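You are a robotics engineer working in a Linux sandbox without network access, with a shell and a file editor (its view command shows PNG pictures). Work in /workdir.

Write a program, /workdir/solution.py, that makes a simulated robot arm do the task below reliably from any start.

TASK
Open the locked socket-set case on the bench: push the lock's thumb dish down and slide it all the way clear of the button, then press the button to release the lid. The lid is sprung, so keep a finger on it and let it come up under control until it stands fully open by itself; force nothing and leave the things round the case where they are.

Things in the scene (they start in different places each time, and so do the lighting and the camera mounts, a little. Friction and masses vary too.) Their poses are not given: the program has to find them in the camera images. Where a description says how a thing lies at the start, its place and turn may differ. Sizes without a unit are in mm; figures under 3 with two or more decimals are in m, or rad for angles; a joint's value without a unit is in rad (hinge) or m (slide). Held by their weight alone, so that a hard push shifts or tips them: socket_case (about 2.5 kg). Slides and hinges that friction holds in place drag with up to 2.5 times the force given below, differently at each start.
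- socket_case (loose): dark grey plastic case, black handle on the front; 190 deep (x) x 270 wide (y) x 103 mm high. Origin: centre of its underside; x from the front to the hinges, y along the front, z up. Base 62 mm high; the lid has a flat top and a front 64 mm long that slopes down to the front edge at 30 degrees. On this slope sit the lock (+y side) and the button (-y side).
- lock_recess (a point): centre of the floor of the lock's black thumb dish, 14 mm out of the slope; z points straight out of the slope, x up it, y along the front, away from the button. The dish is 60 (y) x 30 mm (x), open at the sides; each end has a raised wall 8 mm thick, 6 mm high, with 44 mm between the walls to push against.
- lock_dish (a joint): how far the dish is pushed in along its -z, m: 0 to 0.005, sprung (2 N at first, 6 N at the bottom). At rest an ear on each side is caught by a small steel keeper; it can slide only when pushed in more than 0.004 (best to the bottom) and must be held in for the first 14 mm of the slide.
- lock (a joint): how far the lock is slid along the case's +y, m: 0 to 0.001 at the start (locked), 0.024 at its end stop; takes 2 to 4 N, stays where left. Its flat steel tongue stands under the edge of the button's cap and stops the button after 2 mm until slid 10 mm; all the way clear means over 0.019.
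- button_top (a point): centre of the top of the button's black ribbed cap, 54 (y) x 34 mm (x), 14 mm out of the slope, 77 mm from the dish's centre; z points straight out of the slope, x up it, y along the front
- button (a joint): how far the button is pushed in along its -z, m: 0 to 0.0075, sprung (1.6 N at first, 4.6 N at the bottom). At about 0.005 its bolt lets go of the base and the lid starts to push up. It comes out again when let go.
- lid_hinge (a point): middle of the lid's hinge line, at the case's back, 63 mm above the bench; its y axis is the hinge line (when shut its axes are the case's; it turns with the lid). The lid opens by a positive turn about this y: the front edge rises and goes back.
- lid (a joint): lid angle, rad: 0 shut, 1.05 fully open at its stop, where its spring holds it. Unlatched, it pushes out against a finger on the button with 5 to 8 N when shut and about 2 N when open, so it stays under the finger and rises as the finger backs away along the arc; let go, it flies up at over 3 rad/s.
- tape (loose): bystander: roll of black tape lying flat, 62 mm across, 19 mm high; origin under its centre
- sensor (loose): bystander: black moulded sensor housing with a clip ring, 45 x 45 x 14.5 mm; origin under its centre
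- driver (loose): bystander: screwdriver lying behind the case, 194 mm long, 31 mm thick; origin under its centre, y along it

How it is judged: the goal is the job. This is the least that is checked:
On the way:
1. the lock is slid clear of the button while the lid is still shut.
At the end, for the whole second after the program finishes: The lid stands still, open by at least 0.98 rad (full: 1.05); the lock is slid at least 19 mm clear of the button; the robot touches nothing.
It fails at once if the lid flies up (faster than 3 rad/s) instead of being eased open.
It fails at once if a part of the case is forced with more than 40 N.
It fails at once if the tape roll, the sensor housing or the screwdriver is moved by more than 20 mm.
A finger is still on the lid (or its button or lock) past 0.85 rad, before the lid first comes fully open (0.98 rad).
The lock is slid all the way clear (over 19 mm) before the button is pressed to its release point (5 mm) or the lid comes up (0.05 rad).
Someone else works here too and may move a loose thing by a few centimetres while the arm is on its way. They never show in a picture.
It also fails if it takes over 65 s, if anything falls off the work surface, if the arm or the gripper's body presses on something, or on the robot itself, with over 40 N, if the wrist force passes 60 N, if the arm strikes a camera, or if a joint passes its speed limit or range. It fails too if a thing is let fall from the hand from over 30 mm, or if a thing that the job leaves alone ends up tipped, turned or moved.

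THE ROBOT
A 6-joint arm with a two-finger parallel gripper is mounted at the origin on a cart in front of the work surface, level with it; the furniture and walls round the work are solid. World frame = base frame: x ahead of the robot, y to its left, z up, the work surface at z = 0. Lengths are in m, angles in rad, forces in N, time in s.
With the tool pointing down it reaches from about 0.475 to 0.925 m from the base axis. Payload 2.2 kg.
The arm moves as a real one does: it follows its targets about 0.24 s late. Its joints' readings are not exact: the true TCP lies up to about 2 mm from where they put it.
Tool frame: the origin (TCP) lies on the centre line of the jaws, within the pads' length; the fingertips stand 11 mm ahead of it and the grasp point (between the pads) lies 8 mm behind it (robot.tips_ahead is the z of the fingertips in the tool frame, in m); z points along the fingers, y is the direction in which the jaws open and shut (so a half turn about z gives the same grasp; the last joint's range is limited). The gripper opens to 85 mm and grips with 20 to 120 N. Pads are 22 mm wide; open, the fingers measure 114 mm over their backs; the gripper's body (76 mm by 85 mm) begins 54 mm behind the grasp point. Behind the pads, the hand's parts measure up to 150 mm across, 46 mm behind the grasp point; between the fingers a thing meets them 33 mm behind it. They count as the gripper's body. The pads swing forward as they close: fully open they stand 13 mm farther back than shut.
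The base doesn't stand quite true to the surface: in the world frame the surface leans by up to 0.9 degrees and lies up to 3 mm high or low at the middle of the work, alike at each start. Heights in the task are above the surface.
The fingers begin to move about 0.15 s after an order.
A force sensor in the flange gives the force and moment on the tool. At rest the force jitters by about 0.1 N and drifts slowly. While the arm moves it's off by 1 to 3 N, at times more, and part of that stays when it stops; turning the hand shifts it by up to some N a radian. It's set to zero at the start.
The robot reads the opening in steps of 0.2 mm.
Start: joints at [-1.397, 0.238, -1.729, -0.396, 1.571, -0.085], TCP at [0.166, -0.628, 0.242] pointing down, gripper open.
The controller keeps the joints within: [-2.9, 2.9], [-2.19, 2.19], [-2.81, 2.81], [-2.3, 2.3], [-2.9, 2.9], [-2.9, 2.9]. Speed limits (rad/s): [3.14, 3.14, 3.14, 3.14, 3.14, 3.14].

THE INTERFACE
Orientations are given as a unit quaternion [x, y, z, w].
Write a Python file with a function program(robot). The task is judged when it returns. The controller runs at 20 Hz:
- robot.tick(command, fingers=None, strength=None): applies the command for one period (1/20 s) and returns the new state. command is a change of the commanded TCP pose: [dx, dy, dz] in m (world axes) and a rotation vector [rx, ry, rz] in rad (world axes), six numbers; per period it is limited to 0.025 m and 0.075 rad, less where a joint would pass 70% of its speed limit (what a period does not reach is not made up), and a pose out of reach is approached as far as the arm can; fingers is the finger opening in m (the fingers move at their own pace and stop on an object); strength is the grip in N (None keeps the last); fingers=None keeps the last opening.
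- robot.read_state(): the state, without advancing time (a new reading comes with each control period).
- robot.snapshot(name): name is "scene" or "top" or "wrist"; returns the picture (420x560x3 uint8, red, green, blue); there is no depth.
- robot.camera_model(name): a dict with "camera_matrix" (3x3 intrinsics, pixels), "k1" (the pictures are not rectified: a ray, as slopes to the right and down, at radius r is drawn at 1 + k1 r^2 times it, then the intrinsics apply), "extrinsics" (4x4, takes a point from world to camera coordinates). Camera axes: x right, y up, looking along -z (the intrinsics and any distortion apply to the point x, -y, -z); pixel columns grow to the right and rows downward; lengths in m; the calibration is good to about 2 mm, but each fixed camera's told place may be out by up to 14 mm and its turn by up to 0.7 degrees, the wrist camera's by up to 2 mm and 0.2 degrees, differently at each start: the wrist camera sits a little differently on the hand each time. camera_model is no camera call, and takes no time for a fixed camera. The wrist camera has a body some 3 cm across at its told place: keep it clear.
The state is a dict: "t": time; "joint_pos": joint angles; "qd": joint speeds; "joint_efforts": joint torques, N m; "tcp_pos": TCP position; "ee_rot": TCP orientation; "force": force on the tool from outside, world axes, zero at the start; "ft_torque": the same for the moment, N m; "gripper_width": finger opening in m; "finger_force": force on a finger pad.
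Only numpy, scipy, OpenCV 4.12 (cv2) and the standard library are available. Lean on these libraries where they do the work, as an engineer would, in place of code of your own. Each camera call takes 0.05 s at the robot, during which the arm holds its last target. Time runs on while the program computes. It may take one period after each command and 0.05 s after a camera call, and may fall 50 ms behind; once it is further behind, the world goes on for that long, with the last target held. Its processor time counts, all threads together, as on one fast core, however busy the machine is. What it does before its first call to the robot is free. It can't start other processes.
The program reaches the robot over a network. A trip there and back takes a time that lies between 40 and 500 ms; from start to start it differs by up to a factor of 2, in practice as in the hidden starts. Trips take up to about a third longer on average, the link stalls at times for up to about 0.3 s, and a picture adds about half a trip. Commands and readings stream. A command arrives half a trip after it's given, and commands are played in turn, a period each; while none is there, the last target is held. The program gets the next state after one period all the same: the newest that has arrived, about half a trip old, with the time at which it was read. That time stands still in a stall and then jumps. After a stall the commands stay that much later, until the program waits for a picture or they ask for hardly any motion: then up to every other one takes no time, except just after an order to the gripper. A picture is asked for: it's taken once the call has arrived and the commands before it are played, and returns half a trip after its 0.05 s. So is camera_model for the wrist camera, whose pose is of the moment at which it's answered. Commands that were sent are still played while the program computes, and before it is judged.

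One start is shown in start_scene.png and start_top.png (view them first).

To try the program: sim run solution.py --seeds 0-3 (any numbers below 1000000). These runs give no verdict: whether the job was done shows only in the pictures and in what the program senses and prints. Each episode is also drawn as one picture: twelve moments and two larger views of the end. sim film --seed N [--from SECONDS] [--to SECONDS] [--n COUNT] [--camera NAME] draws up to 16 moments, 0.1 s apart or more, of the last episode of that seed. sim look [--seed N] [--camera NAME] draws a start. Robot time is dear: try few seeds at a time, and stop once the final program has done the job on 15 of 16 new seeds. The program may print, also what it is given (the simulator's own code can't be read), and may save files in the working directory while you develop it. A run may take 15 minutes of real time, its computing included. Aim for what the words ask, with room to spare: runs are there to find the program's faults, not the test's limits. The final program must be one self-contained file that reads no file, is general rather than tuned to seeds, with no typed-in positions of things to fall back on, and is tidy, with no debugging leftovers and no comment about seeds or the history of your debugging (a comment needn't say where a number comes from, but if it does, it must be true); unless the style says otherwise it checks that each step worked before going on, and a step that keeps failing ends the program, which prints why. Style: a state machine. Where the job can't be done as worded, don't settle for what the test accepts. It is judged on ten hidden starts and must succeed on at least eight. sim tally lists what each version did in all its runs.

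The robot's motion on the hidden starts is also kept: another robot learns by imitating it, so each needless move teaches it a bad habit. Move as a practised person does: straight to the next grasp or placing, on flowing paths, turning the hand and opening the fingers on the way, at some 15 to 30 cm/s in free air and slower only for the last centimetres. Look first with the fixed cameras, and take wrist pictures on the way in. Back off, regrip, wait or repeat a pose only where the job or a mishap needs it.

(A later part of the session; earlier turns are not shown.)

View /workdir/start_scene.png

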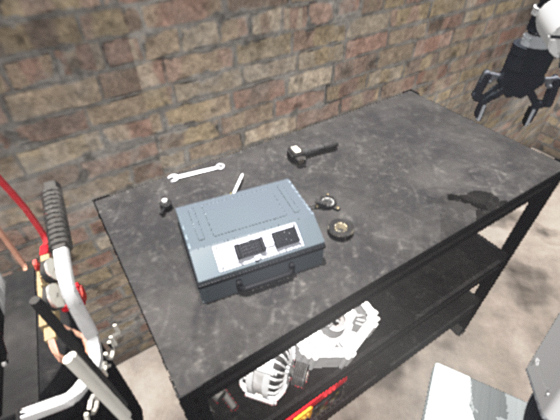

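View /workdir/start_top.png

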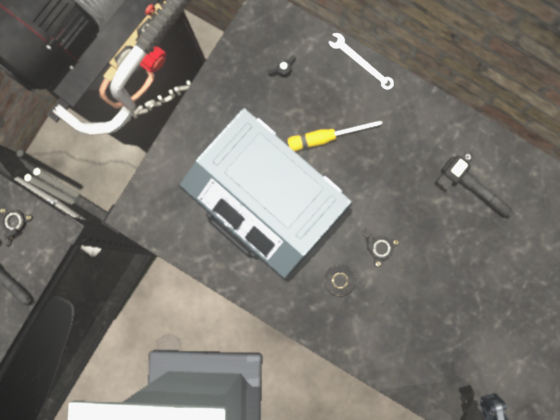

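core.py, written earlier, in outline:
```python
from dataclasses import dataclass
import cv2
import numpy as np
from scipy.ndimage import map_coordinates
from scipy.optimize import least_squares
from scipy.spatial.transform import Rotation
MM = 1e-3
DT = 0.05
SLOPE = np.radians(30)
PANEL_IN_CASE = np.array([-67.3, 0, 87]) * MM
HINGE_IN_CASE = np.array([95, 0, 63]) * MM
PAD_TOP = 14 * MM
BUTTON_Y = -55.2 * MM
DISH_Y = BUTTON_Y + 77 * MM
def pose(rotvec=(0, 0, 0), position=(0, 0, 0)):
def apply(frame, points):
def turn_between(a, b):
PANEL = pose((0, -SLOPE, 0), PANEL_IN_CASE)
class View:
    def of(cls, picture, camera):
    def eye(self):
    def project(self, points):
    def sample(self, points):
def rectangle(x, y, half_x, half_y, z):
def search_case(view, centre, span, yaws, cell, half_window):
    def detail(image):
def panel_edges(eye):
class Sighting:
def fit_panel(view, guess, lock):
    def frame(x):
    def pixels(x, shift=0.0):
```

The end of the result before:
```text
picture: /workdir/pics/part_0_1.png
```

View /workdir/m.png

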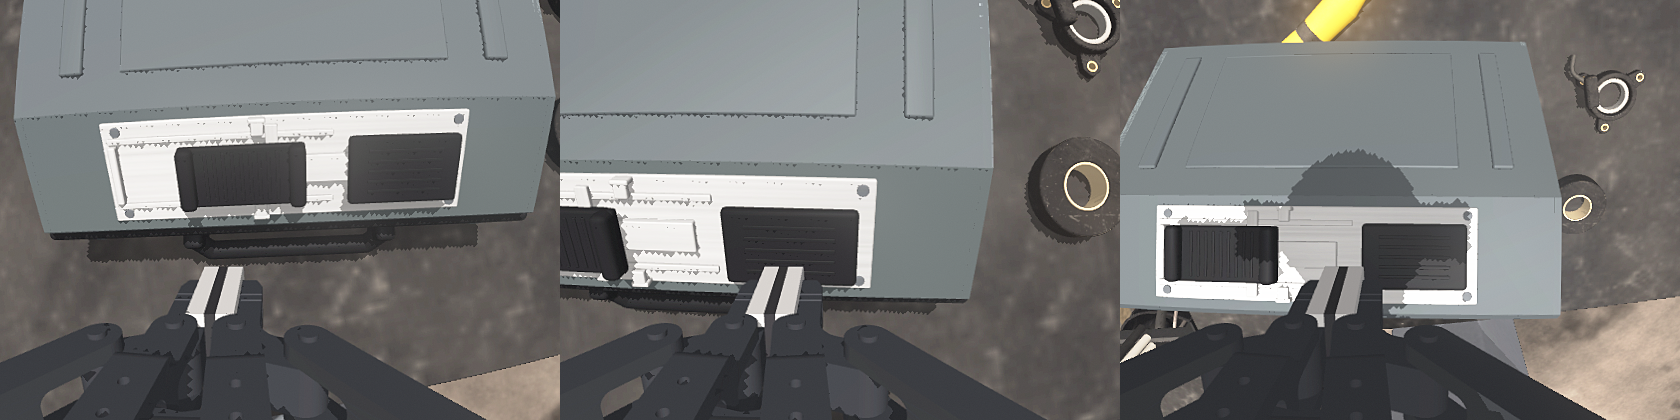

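```bash
cd /workdir; for t in 5.5 10.4 14.6 19.5 23; do sim film --seed 1 --from $t --to $t --n 1 --camera scene; done; ls -t pics | head -6; python3 -c "
import cv2,glob
for f in glob.glob('pics/part*'): print(f,cv2.imread(f).shape)"
cat > t3.py <<'E'
from core import *
import pickle
np.set_printoptions(precision=2,suppress=True,linewidth=200)
D=pickle.load(open('d/ex2.pkl','rb'))
def show(P): return np.r_[P[:3,3]*1e3,Rotation.from_matrix(P[:3,:3]).as_euler('ZYX',degrees=True)]
print(show(D['P0']),show(D['P']))
v=View.of(*D['pics'][1][:2]);f=fit_panel(v,D['P'],.023);print(show(f.panel),f.support)
H=D['P']@np.linalg.inv(PANEL)@pose(position=HINGE_IN_CASE)
v3=View.of(*D['pics'][2][:2]);f3=fit_panel(v3,H@pose((0,1.05,0))@np.linalg.inv(H)@D['P'],.023);f3=fit_panel(v3,f3.panel,.023)
print(show(f3.panel),f3.support,f3.lock,show(H@pose((0,1.05,0))@np.linalg.inv(H)@D['P']))
o=[]
for vv,im,P in((v,D['pics'][1][0],f.panel),(v3,D['pics'][2][0],f3.panel)):
  I=cv2.resize(im,None,fx=3,fy=3)
  for Q,c in((P,(255,0,0)),(D['P0'],(0,255,0))):
    p,_,l=panel_edges(apply(np.linalg.inv(Q),vv.eye));p[l,1]+=f.lock
    for a in vv.project(apply(Q,p)): cv2.circle(I,tuple(np.int32(a*3+1)),2,c,-1)
  o.append(I[450:1000])
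cv2.imwrite('m.png',np.vstack(o)[...,::-1])
E
python3 t3.py
```

View /workdir/m.png

```text
picture: /workdir/pics/part_1_1.png
picture: /workdir/pics/part_2_1.png
picture: /workdir/pics/part_3_1.png
picture: /workdir/pics/part_4_1.png
picture: /workdir/pics/part_5_1.png
part_5_1.png
part_4_1.png
part_3_1.png
part_2_1.png
part_1_1.png
part_0_1.png
pics/part_3_1.png (450, 1200, 3)
pics/part_0_1.png (675, 1200, 3)
pics/part_4_1.png (450, 1200, 3)
pics/part_2_1.png (450, 1200, 3)
pics/part_1_1.png (450, 1200, 3)
pics/part_5_1.png (450, 1200, 3)
[ 522.68 -196.44   89.2   -37.37  -29.87    0.2 ] [ 527.09 -196.48   89.8   -39.27  -29.96    1.77]
[ 527.13 -196.5    90.    -39.39  -30.02    1.97] 0.7321428571428571
[ 611.69 -261.98  216.43  -38.09   30.87    0.7 ] 0.9196428571428571 0.023877057653701034 [ 605.24 -262.77  218.43  -37.49   30.17    1.77]
```

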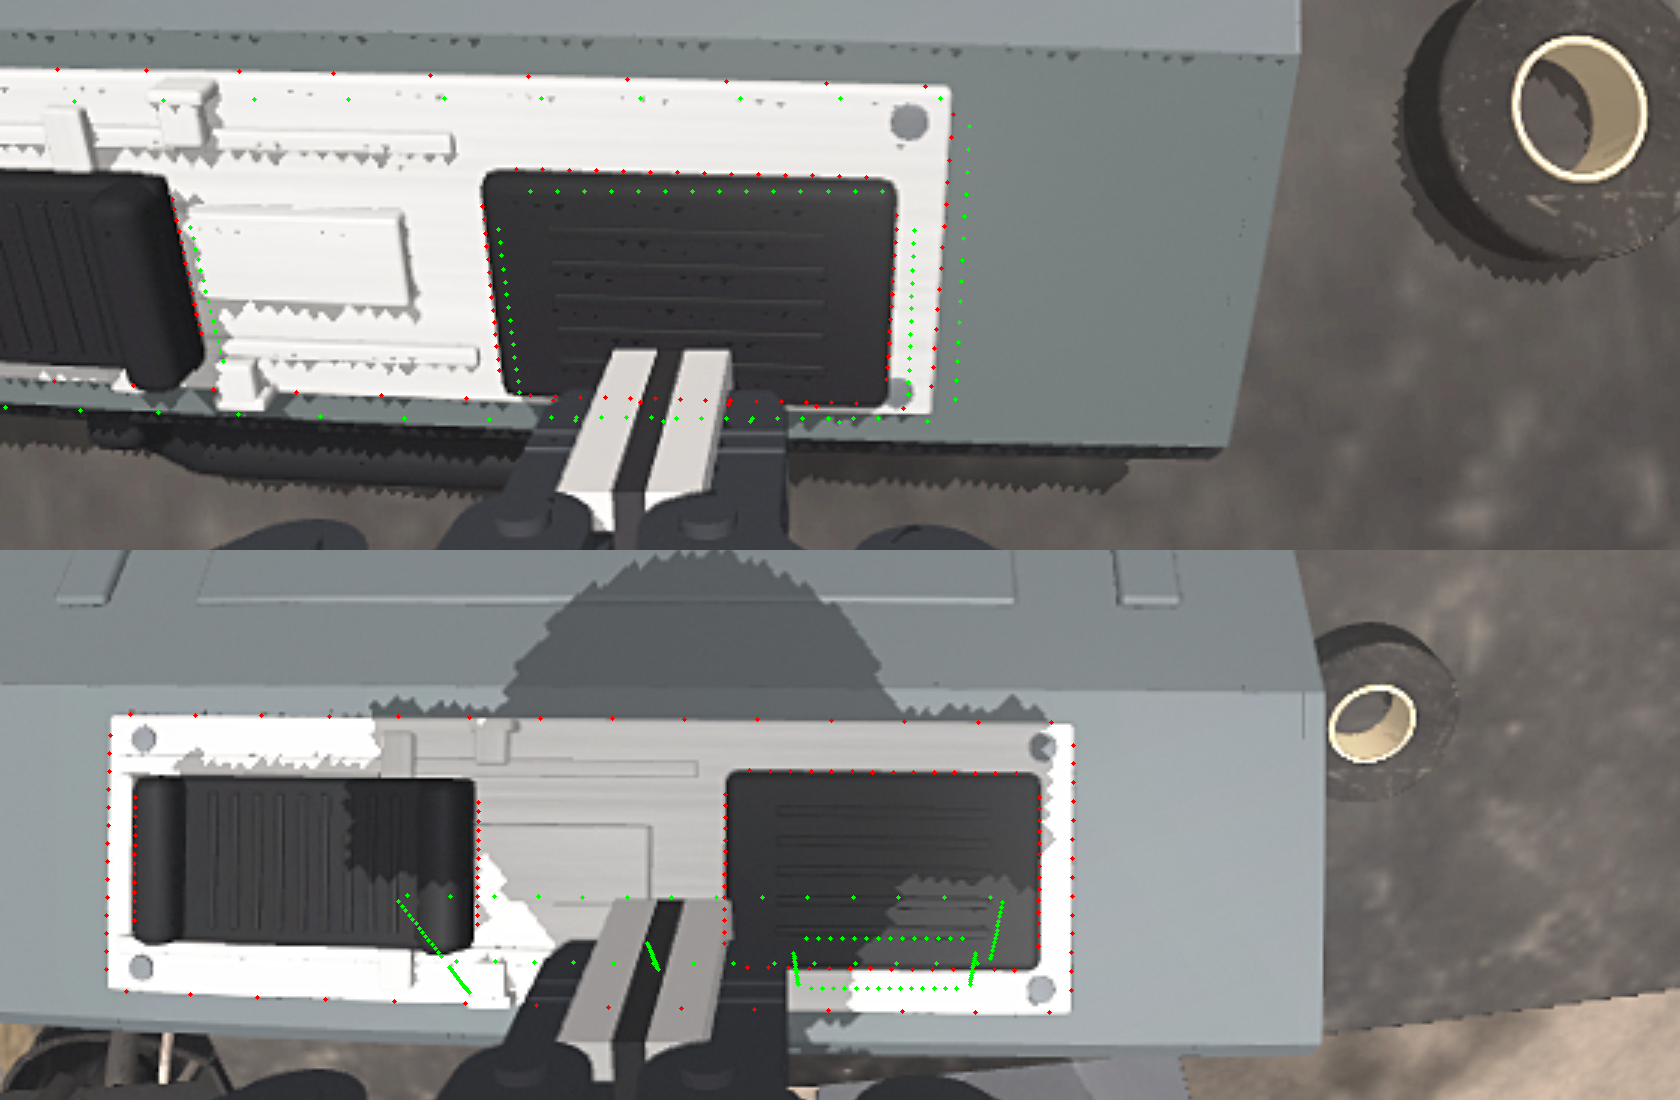

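```bash
cd /workdir; cat > kin.py <<'E'
from core import *
def fk(q):
    T=pose((0,0,q[0]),(0,0,.2291))@pose((0,q[1],0))@pose((0,-q[2],0),(0,0,.39422))@pose((0,q[3],0),(0,0,.39273))@pose((0,0,q[4]),(0,.05513,.19244))@pose((np.pi/2,0,0),(0,-.21853,0))@pose((0,0,q[5]+np.pi/2))
    return T
def err(T,G): return np.r_[G[:3,3]-T[:3,3],turn_between(T,G)]
def jac(q): return np.array([err(fk(q),fk(q+1e-6*e))/1e-6 for e in np.eye(6)]).T
def ik(G,q):
    q=np.array(q,float)
    for i in range(20):
        e=err(fk(q),G)
        if abs(e).max()<1e-7:break
        q+=np.clip(np.linalg.solve(jac(q),e),-.3,.3)
    return q
E
cat > an5.py <<'E'
from kin import *
import pickle
np.set_printoptions(precision=1,suppress=True,linewidth=200,formatter={'float':lambda x:f'{x:6.2f}'})
D=pickle.load(open('d/ex2.pkl','rb'));log=D['log'];last='a'
s=log[50][1];print(err(fk(s['joint_pos']),pose(Rotation.from_quat(s['ee_rot']).as_rotvec(),s['tcp_pos'])))
for i,(C,s,ph) in enumerate(log):
    if ph!=last and ph in 'pb': F0=np.mean([l[1]['force'] for l in log[i-4:i]],0)
    last=ph
    if ph=='a' or i%6: continue
    q=s['joint_pos'];qc=ik(log[i-6][0],q)
    print(ph,f"{s['t']:.2f}",(q-qc)*1e3,jac(q)[:3].T@(s['force']-F0),s['qd']*100)
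def tool(P,u,v,w,d):
    return P@pose((0,d,0),(u,v,w+.011*abs(np.sin(d))))@pose((np.pi,0,0),(0,0,.011))
for x,y,a in [(.48,-.13,-45),(.45,-.13,-55),(.45,-.13,-25),(.59,-.28,-65)]:
    P=pose((0,0,np.radians(a)),(x,y,.087))@pose((0,-SLOPE,0));H=P@np.linalg.inv(PANEL)@pose(position=HINGE_IN_CASE);L=H@pose((0,1.05,0))@np.linalg.inv(H)@P;d=np.radians(10)
    for G in [tool(P,-.012,.01,.065,d),tool(P,0,BUTTON_Y,.03,d),tool(P,0,BUTTON_Y,.005,d),tool(L,0,BUTTON_Y,.06,-2*d)]: print(x,y,a,ik(G,[-.3,.2,-2.4,-1.3,1.4,.4]))
E
python3 an5.py
```

```text
[ -0.00  -0.00   0.00  -0.00   0.00   0.00]
p 5.77 [ -0.03   0.37   0.14  -0.40  -0.23   0.04] [ -0.07   0.17  -0.33   0.12  -0.03   0.00] [  0.42   0.78   0.31  -0.51   0.23  -0.18]
p 6.07 [  0.66   0.47   0.15  -0.29  -0.35   0.04] [ -0.05   0.10  -0.16   0.06  -0.02   0.00] [ -0.27   1.41   0.17  -1.28  -0.24  -0.40]
p 6.37 [  1.04   0.33   0.18  -0.25  -0.28  -0.03] [ -0.18   0.34  -0.49   0.21  -0.07   0.00] [ -0.07   1.42   0.45  -1.09   0.05   0.25]
p 6.67 [  1.35   0.35   0.17  -0.24  -0.27   0.05] [  0.03  -0.20   0.08  -0.07   0.00   0.00] [ -0.12   1.40   0.70  -0.84   0.80  -0.41]
p 6.97 [  1.19   0.39   0.15  -0.22  -0.35  -0.01] [  0.24  -0.19   0.23  -0.11   0.09   0.00] [ -0.38   1.70   0.29  -1.03  -0.14   0.95]
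p 7.27 [  0.58   0.36   0.14  -0.24  -0.28   0.02] [ -0.01   0.00   0.07  -0.02  -0.00   0.00] [ -0.23   1.48   0.39  -1.05   0.04  -0.46]
p 7.57 [  0.46   0.33   0.13  -0.25  -0.28   0.03] [  0.02   0.08  -0.28   0.08  -0.00   0.00] [  0.10   1.22   0.48  -1.28   1.08   0.06]
p 7.87 [  0.59   0.18   0.07  -0.43  -0.36   0.05] [  0.23  -0.87  -0.00  -0.25   0.02   0.00] [ -0.20   1.21   0.59  -1.06   0.31  -0.20]
p 8.17 [  0.60   0.24   0.12  -0.41  -0.29   0.02] [  0.30  -1.16   0.06  -0.34   0.03   0.00] [  0.04   1.43   0.50  -1.18   0.08  -0.39]
p 8.47 [  0.67   0.24   0.15  -0.45  -0.48  -0.01] [  0.18  -1.39  -0.08  -0.38  -0.05   0.00] [ -0.01   1.34   0.30  -0.80   0.28   0.02]
p 8.77 [  0.73   0.28   0.17  -0.40  -0.71   0.04] [  0.22  -1.79   0.05  -0.52  -0.06   0.00] [  0.27   1.58   0.50  -0.97  -0.72  -0.46]
p 9.07 [  2.19   0.22   0.15  -0.46  -4.11   1.98] [  0.39  -1.88  -0.21  -0.50  -0.02   0.00] [ -1.31   1.45   0.13  -1.23   3.43  -1.21]
p 9.37 [  2.61  -0.11   0.19  -0.99  -3.50   1.59] [  0.17  -3.03   0.04  -0.89  -0.18   0.00] [ -0.13   1.28   0.52  -0.93   0.47  -0.21]
p 9.67 [  3.45  -0.45   0.77  -1.97  -3.64   1.59] [  0.34  -3.92   0.49  -1.24  -0.16   0.00] [  0.43   1.21   0.49  -1.18   0.10  -0.30]
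p 9.97 [  4.23  -1.01   1.38  -2.80  -3.84   1.61] [  0.12  -4.61   0.69  -1.49  -0.29   0.00] [ -0.13   1.00   0.68  -0.97  -0.46  -0.07]
p 10.27 [  4.52  -1.27   1.56  -2.98  -3.88   1.62] [  0.23  -4.85   0.97  -1.62  -0.25   0.00] [ -0.16   0.05   0.37   0.08   0.17   0.36]
s 10.57 [  4.51  -1.17   1.64  -3.04  -3.91   1.61] [  0.16  -4.89   0.82  -1.60  -0.29   0.00] [ -0.25   0.25   0.27  -0.04   0.13  -0.10]
s 10.87 [  1.68  -0.95   1.49  -4.23  -2.89   0.43] [  0.06  -4.37   0.62  -1.41  -0.30   0.00] [  0.04   0.38   0.52  -0.13   0.43   1.54]
s 11.17 [ -2.17  -0.83   1.16  -5.42  -2.50   0.32] [ -0.02  -4.17   0.78  -1.38  -0.31   0.00] [  0.45   0.73   0.92   0.59  -0.29   1.26]
s 11.47 [ -5.07  -0.76   1.23  -5.34  -3.21   0.30] [ -0.62  -3.92   0.83  -1.32  -0.52   0.00] [  1.38   0.38   1.11   0.78  -0.75   1.37]
s 11.77 [ -5.37  -0.75   1.27  -5.31  -3.21   0.29] [ -0.67  -3.86   0.68  -1.26  -0.54   0.00] [  1.85   0.42   0.81   0.49  -0.64   1.62]
s 12.07 [ -5.45  -0.71   1.33  -5.30  -3.28   0.31] [ -1.09  -3.86   0.91  -1.31  -0.69   0.00] [  1.60   0.18   1.04   0.50  -0.29   1.40]
s 12.37 [ -5.47  -0.70   1.35  -5.28  -3.31   0.27] [ -0.94  -3.70   0.67  -1.20  -0.63   0.00] [  1.44   0.43   1.00   0.92  -0.62   1.46]
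s 12.67 [ -5.59  -0.66   1.41  -5.21  -3.37   0.26] [ -0.77  -4.01   0.95  -1.35  -0.58   0.00] [  1.50   0.34   0.79   0.48  -0.67   1.50]
s 12.97 [ -5.60  -0.67   1.47  -5.21  -3.33   0.31] [ -0.82  -3.69   0.92  -1.25  -0.58   0.00] [  1.11   0.52   1.16   0.67  -0.21   1.51]
s 13.27 [ -5.69  -0.58   1.56  -5.20  -3.44   0.25] [ -0.71  -3.57   0.95  -1.22  -0.52   0.00] [  1.53  -0.10   0.96   0.80  -0.44   1.19]
s 13.57 [ -5.77  -0.55   1.59  -5.18  -3.47   0.25] [ -1.05  -3.67   1.19  -1.29  -0.64   0.00] [  1.56   0.54   1.02   0.35  -0.30   1.30]
s 13.87 [ -5.82  -0.52   1.63  -5.12  -3.53   0.29] [ -0.76  -3.21   0.96  -1.11  -0.51   0.00] [  1.65   0.39   1.07   0.78  -0.48   1.43]
s 14.17 [ -5.91  -0.53   1.68  -5.09  -3.53   0.29] [ -1.12  -3.60   1.36  -1.30  -0.66   0.00] [  1.35   0.51   0.87   0.23  -0.42   0.95]
s 14.47 [ -6.10  -0.54   1.67  -5.15  -3.52   0.07] [ -0.99  -2.99   0.70  -0.98  -0.60   0.00] [  1.07   0.04   0.24   0.89  -1.85   1.12]
l 14.77 [ -6.94  -0.63   1.23  -5.21  -4.39  -0.00] [ -1.71  -3.42   0.73  -1.11  -0.91   0.00] [  0.39   0.19   0.26  -0.04  -0.32   0.22]
l 15.07 [ -6.74  -2.55   2.57  -0.25  -4.43   0.37] [ -1.98  -2.45   0.96  -0.89  -0.91   0.00] [  0.25  -9.42  -1.62   7.14   0.39   0.59]
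l 15.37 [ -0.35  -1.44   0.38   2.25   4.37   0.21] [ -0.28   0.03   0.38  -0.08  -0.08   0.00] [  2.23 -19.98  -6.68  12.74  -2.00   0.72]
l 15.67 [  0.64   4.45   1.48  -3.66   1.22  -0.37] [  0.01   0.53  -0.41   0.23   0.03   0.00] [ -0.25  -7.60  -3.07   3.88  -0.06   0.01]
l 15.97 [ -4.22  -1.28  -5.31  -2.54   3.01  -9.66] [  0.38  -0.16   0.24  -0.10   0.15   0.00] [-24.99  -5.65 -12.50  -9.65   6.88 -19.44]
l 16.27 [ -5.58  -0.23  -1.66  -0.40   1.63  -6.01] [  0.90   0.43  -0.44   0.22   0.37   0.00] [-34.61  -5.60 -15.10 -11.23  11.11 -29.07]
l 16.57 [ -1.79   0.88   1.80   2.05  -2.84   3.72] [ -0.03   0.44  -0.50   0.24  -0.01   0.00] [-18.52  -2.17  -6.66  -5.64  20.24 -17.15]
l 16.87 [  2.48   0.42   0.90   0.67  -0.74   2.83] [  0.29   0.23  -0.01   0.07   0.14   0.00] [ -1.22  -0.24  -0.53  -0.11   0.45  -1.99]
l 17.37 [  0.80   0.16   0.03  -0.47  -0.22   0.12] [  0.21   0.34  -0.07   0.12   0.10   0.00] [ -0.35  -0.23   0.10  -0.85   0.44  -0.01]
l 17.67 [  0.13   2.57  -0.91  -3.24   1.29   1.63] [  0.01   0.14  -0.22   0.09   0.00   0.00] [ -1.39  12.36   5.49  -7.40   4.03   5.02]
l 17.97 [  0.80  -3.59  -2.03   2.10  -1.58  -1.75] [  0.15   0.10  -0.12   0.06   0.06   0.00] [ -0.21   2.69   1.38  -2.12   1.19   1.50]
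b 18.27 [  0.57  -0.22  -0.24  -0.10  -0.40  -0.10] [ -0.09   0.05   0.05   0.00  -0.03   0.00] [ -0.13   0.44   0.17  -0.12   0.38   0.06]
b 18.57 [  0.50   0.64   0.13  -0.63  -0.33   0.01] [ -0.15  -0.16   0.04  -0.06  -0.07   0.00] [  0.10   1.34   0.58  -0.49  -0.18  -0.24]
b 18.87 [  0.48   0.37   0.04  -0.40  -0.33   0.11] [ -0.13  -0.14   0.34  -0.12  -0.04   0.00] [  0.04   1.08   0.64  -1.09   0.08   0.05]
b 19.17 [  0.47   0.30   0.05  -0.41  -0.33   0.25] [ -0.33  -0.08   0.20  -0.07  -0.13   0.00] [ -0.09   1.73  -0.01  -0.87   0.18  -0.42]
b 19.47 [  0.54   0.33   0.02  -0.38  -0.30   0.34] [ -0.24  -0.06   0.26  -0.07  -0.09   0.00] [  0.29   1.84   0.38  -1.14   0.14   0.02]
b 19.77 [  0.53   0.38   0.07  -0.41  -0.30   0.43] [ -0.23   0.23  -0.09   0.09  -0.09   0.00] [  0.07   1.54   0.59  -1.08  -0.03  -0.25]
b 20.07 [  0.54   0.18  -0.08  -0.65  -0.47   0.28] [ -0.23  -0.62  -0.20  -0.16  -0.14   0.00] [ -0.16   1.39   0.26  -0.68   0.24  -0.08]
b 20.37 [  0.52   0.29   0.01  -0.54  -0.68   0.14] [ -0.03  -0.63  -0.15  -0.17  -0.05   0.00] [ -0.22   1.51   0.19  -0.68  -0.14  -0.20]
b 20.67 [  0.53   0.28   0.02  -0.53  -0.84   0.07] [  0.03  -0.82  -0.05  -0.25  -0.03   0.00] [ -0.24   1.77   0.84  -1.34  -0.17  -0.25]
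b 20.97 [  0.56   0.33   0.06  -0.55  -1.02   0.01] [  0.12  -1.13   0.07  -0.38  -0.00   0.00] [  0.06   1.30   0.35  -0.70   0.17  -0.11]
b 21.27 [  0.41  -0.29   2.57  -2.64  -2.09   0.05] [  0.18  -2.57   2.42  -1.31   0.08   0.00] [ -0.01   1.33   0.21  -0.67   0.15   0.13]
b 21.57 [  0.82  -0.32   1.24  -1.95  -2.73   0.13] [  0.09  -2.88   1.21  -1.17  -0.04   0.00] [  0.57   1.19   0.06  -0.93  -0.96   0.36]
b 21.87 [  2.07  -0.31  -0.08  -1.26  -5.26   0.04] [  0.00  -3.04   0.12  -1.01  -0.15   0.00] [ -0.09   1.64   0.32  -0.94  -0.05  -0.11]
b 22.17 [  1.99  -0.30  -0.44  -1.19  -5.27   0.23] [  0.22  -2.82  -0.10  -0.90  -0.07   0.00] [ -0.60   1.63   0.30  -1.41  -0.06   0.06]
b 22.47 [  1.76  -0.72   0.22  -2.37  -5.38   0.11] [  0.03  -4.11   0.49  -1.44  -0.18   0.00] [ -0.39   1.09   0.52  -1.75  -0.17  -0.36]
b 22.77 [  1.50  -1.21   0.94  -3.48  -5.41   0.15] [  0.17  -5.16   1.17  -1.91  -0.14   0.00] [  0.12   1.25   0.67  -0.99   0.06  -0.01]
o 23.07 [  1.36  -1.79   1.22  -3.70  -5.45   0.05] [  0.49  -5.39   1.18  -1.99  -0.02   0.00] [  0.57   0.16   0.01  -0.04   0.48  -0.06]
o 23.37 [  0.82 -10.54   5.72  20.31  -4.24  -0.53] [ -0.03  -3.21   0.76  -1.17  -0.13   0.00] [ -1.00 -11.72   5.03  29.75   1.83  -0.50]
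o 23.67 [  2.02   1.76   2.42   1.91  -5.04  -0.18] [ -0.09  -2.44   0.21  -0.71  -0.15   0.00] [ -0.92 -17.98  10.00  40.95   1.98  -0.72]
o 23.97 [  2.90   2.97   1.91   0.11  -5.17  -0.14] [  0.73  -2.79   0.37  -0.69   0.17   0.00] [ -1.30 -14.40  13.27  40.65   1.89  -1.53]
o 24.27 [  3.70   3.20   1.83  -0.07  -5.29  -0.12] [  0.06  -3.25   0.46  -0.64  -0.11   0.00] [ -1.10 -10.73  15.17  38.92   1.69  -1.04]
o 24.57 [  4.23   3.45   2.36  -0.37  -5.20  -0.12] [ -0.04  -3.10   0.60  -0.50  -0.13   0.00] [ -1.23  -7.38  17.40  37.28   1.59  -1.36]
o 24.87 [  4.81   3.57   2.64  -0.10  -5.14  -0.14] [  0.08  -3.24   1.09  -0.55  -0.06   0.00] [ -1.17  -3.81  19.23  35.97   1.46  -1.47]
o 25.17 [  5.47   4.11   2.92  -0.35  -5.02  -0.14] [  0.13  -3.44   1.72  -0.69  -0.01   0.00] [ -0.90  -0.68  21.03  34.07   1.72  -1.17]
o 25.47 [  5.64   1.49   3.62  -1.05  -4.06  -0.21] [ -0.15  -1.44   1.88  -0.79  -0.02   0.00] [ -1.45   1.76  22.77  32.82   2.15  -1.09]
o 25.77 [  5.58   1.09   3.61  -1.04  -2.44  -0.17] [  0.17  -1.02   1.46  -0.62   0.10   0.00] [ -1.16   5.41  23.82  31.68   1.82  -1.38]
o 26.07 [  5.55   1.27   3.59  -1.07  -1.06  -0.22] [  0.04  -1.17   2.08  -0.93   0.08   0.00] [ -0.92   7.79  25.07  30.46   1.38  -1.22]
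o 26.37 [  4.63   1.66   3.79   1.31   2.54  -0.18] [  0.42  -0.90   1.50  -0.67   0.20   0.00] [  0.48   9.97  26.44  30.52  -0.82  -1.39]
o 26.67 [  2.57   2.10   4.08   2.96   1.38  -0.22] [  1.99  -1.10   1.89  -0.88   0.77   0.00] [ -1.86  12.19  27.28  28.84  -0.10  -1.26]
o 26.97 [  0.32   2.36   4.14   3.37   0.49  -0.29] [  2.05  -0.87   1.63  -0.79   0.77   0.00] [ -1.24  13.36  28.81  28.56   1.51  -1.15]
o 27.27 [  0.23   2.51   4.38   3.48   0.19  -0.26] [  2.27  -0.75   1.67  -0.87   0.84   0.00] [ -0.96  14.82  29.57  27.36  -1.30  -1.03]
r 27.57 [ -1.08   2.68   3.86   4.42  -1.50  -0.33] [  0.30  -0.25   0.67  -0.38   0.13   0.00] [ -1.89  16.72  30.42  27.71  -0.08  -1.52]
r 27.87 [ -4.80  -4.11  -6.43  -2.95  -5.81   0.78] [ -0.04   2.50  -1.21  -0.00   0.00   0.00] [ -3.52   4.44  16.41  13.61   3.17   0.04]
r 28.17 [ -1.45   0.35   5.68   5.38  -1.34   0.91] [ -0.02   2.40  -1.00  -0.14   0.02   0.00] [  7.61   2.47  22.64  19.95   1.83   4.62]
r 28.47 [  0.89   0.37   1.92   0.99  -0.46   0.00] [ -0.13   2.03  -0.39  -0.48   0.01   0.00] [  4.73   2.95  22.44  18.84   1.47   4.01]
r 28.77 [ -0.44  -1.02  -5.99  -5.18  -0.46  -1.29] [ -0.18   2.14  -0.59  -0.39  -0.01   0.00] [  1.10   0.60   5.74   4.86   0.45   1.11]
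0.48 -0.13 -45 [ -0.23  -0.01  -2.56  -1.28   1.39   0.53]
0.48 -0.13 -45 [ -0.41   0.08  -2.61  -1.45   1.44   0.36]
0.48 -0.13 -45 [ -0.42   0.20  -2.59  -1.55   1.45   0.34]
0.48 -0.13 -45 [ -0.57   0.16  -1.64  -0.05   1.61   0.22]
0.45 -0.13 -55 [ -0.20  -0.09  -2.59  -1.20   1.33   0.72]
0.45 -0.13 -55 [ -0.39  -0.02  -2.69  -1.39   1.39   0.54]
0.45 -0.13 -55 [ -0.41   0.12  -2.67  -1.52   1.39   0.52]
0.45 -0.13 -55 [ -0.64   0.04  -1.77  -0.07   1.63   0.32]
0.45 -0.13 -25 [ -0.36  -0.12  -2.69  -1.35   1.54   0.07]
0.45 -0.13 -25 [ -0.54   0.06  -2.66  -1.49   1.61  -0.10]
0.45 -0.13 -25 [ -0.54   0.19  -2.64  -1.60   1.60  -0.09]
0.45 -0.13 -25 [ -0.50   0.16  -1.63  -0.05   1.56  -0.06]
0.59 -0.28 -65 [ -0.39   0.33  -2.10  -1.12   1.34   0.71]
0.59 -0.28 -65 [ -0.51   0.35  -2.19  -1.26   1.37   0.59]
0.59 -0.28 -65 [ -0.53   0.42  -2.17  -1.31   1.37   0.58]
0.59 -0.28 -65 [ -0.72   0.49  -1.20   0.04   1.64   0.41]
```

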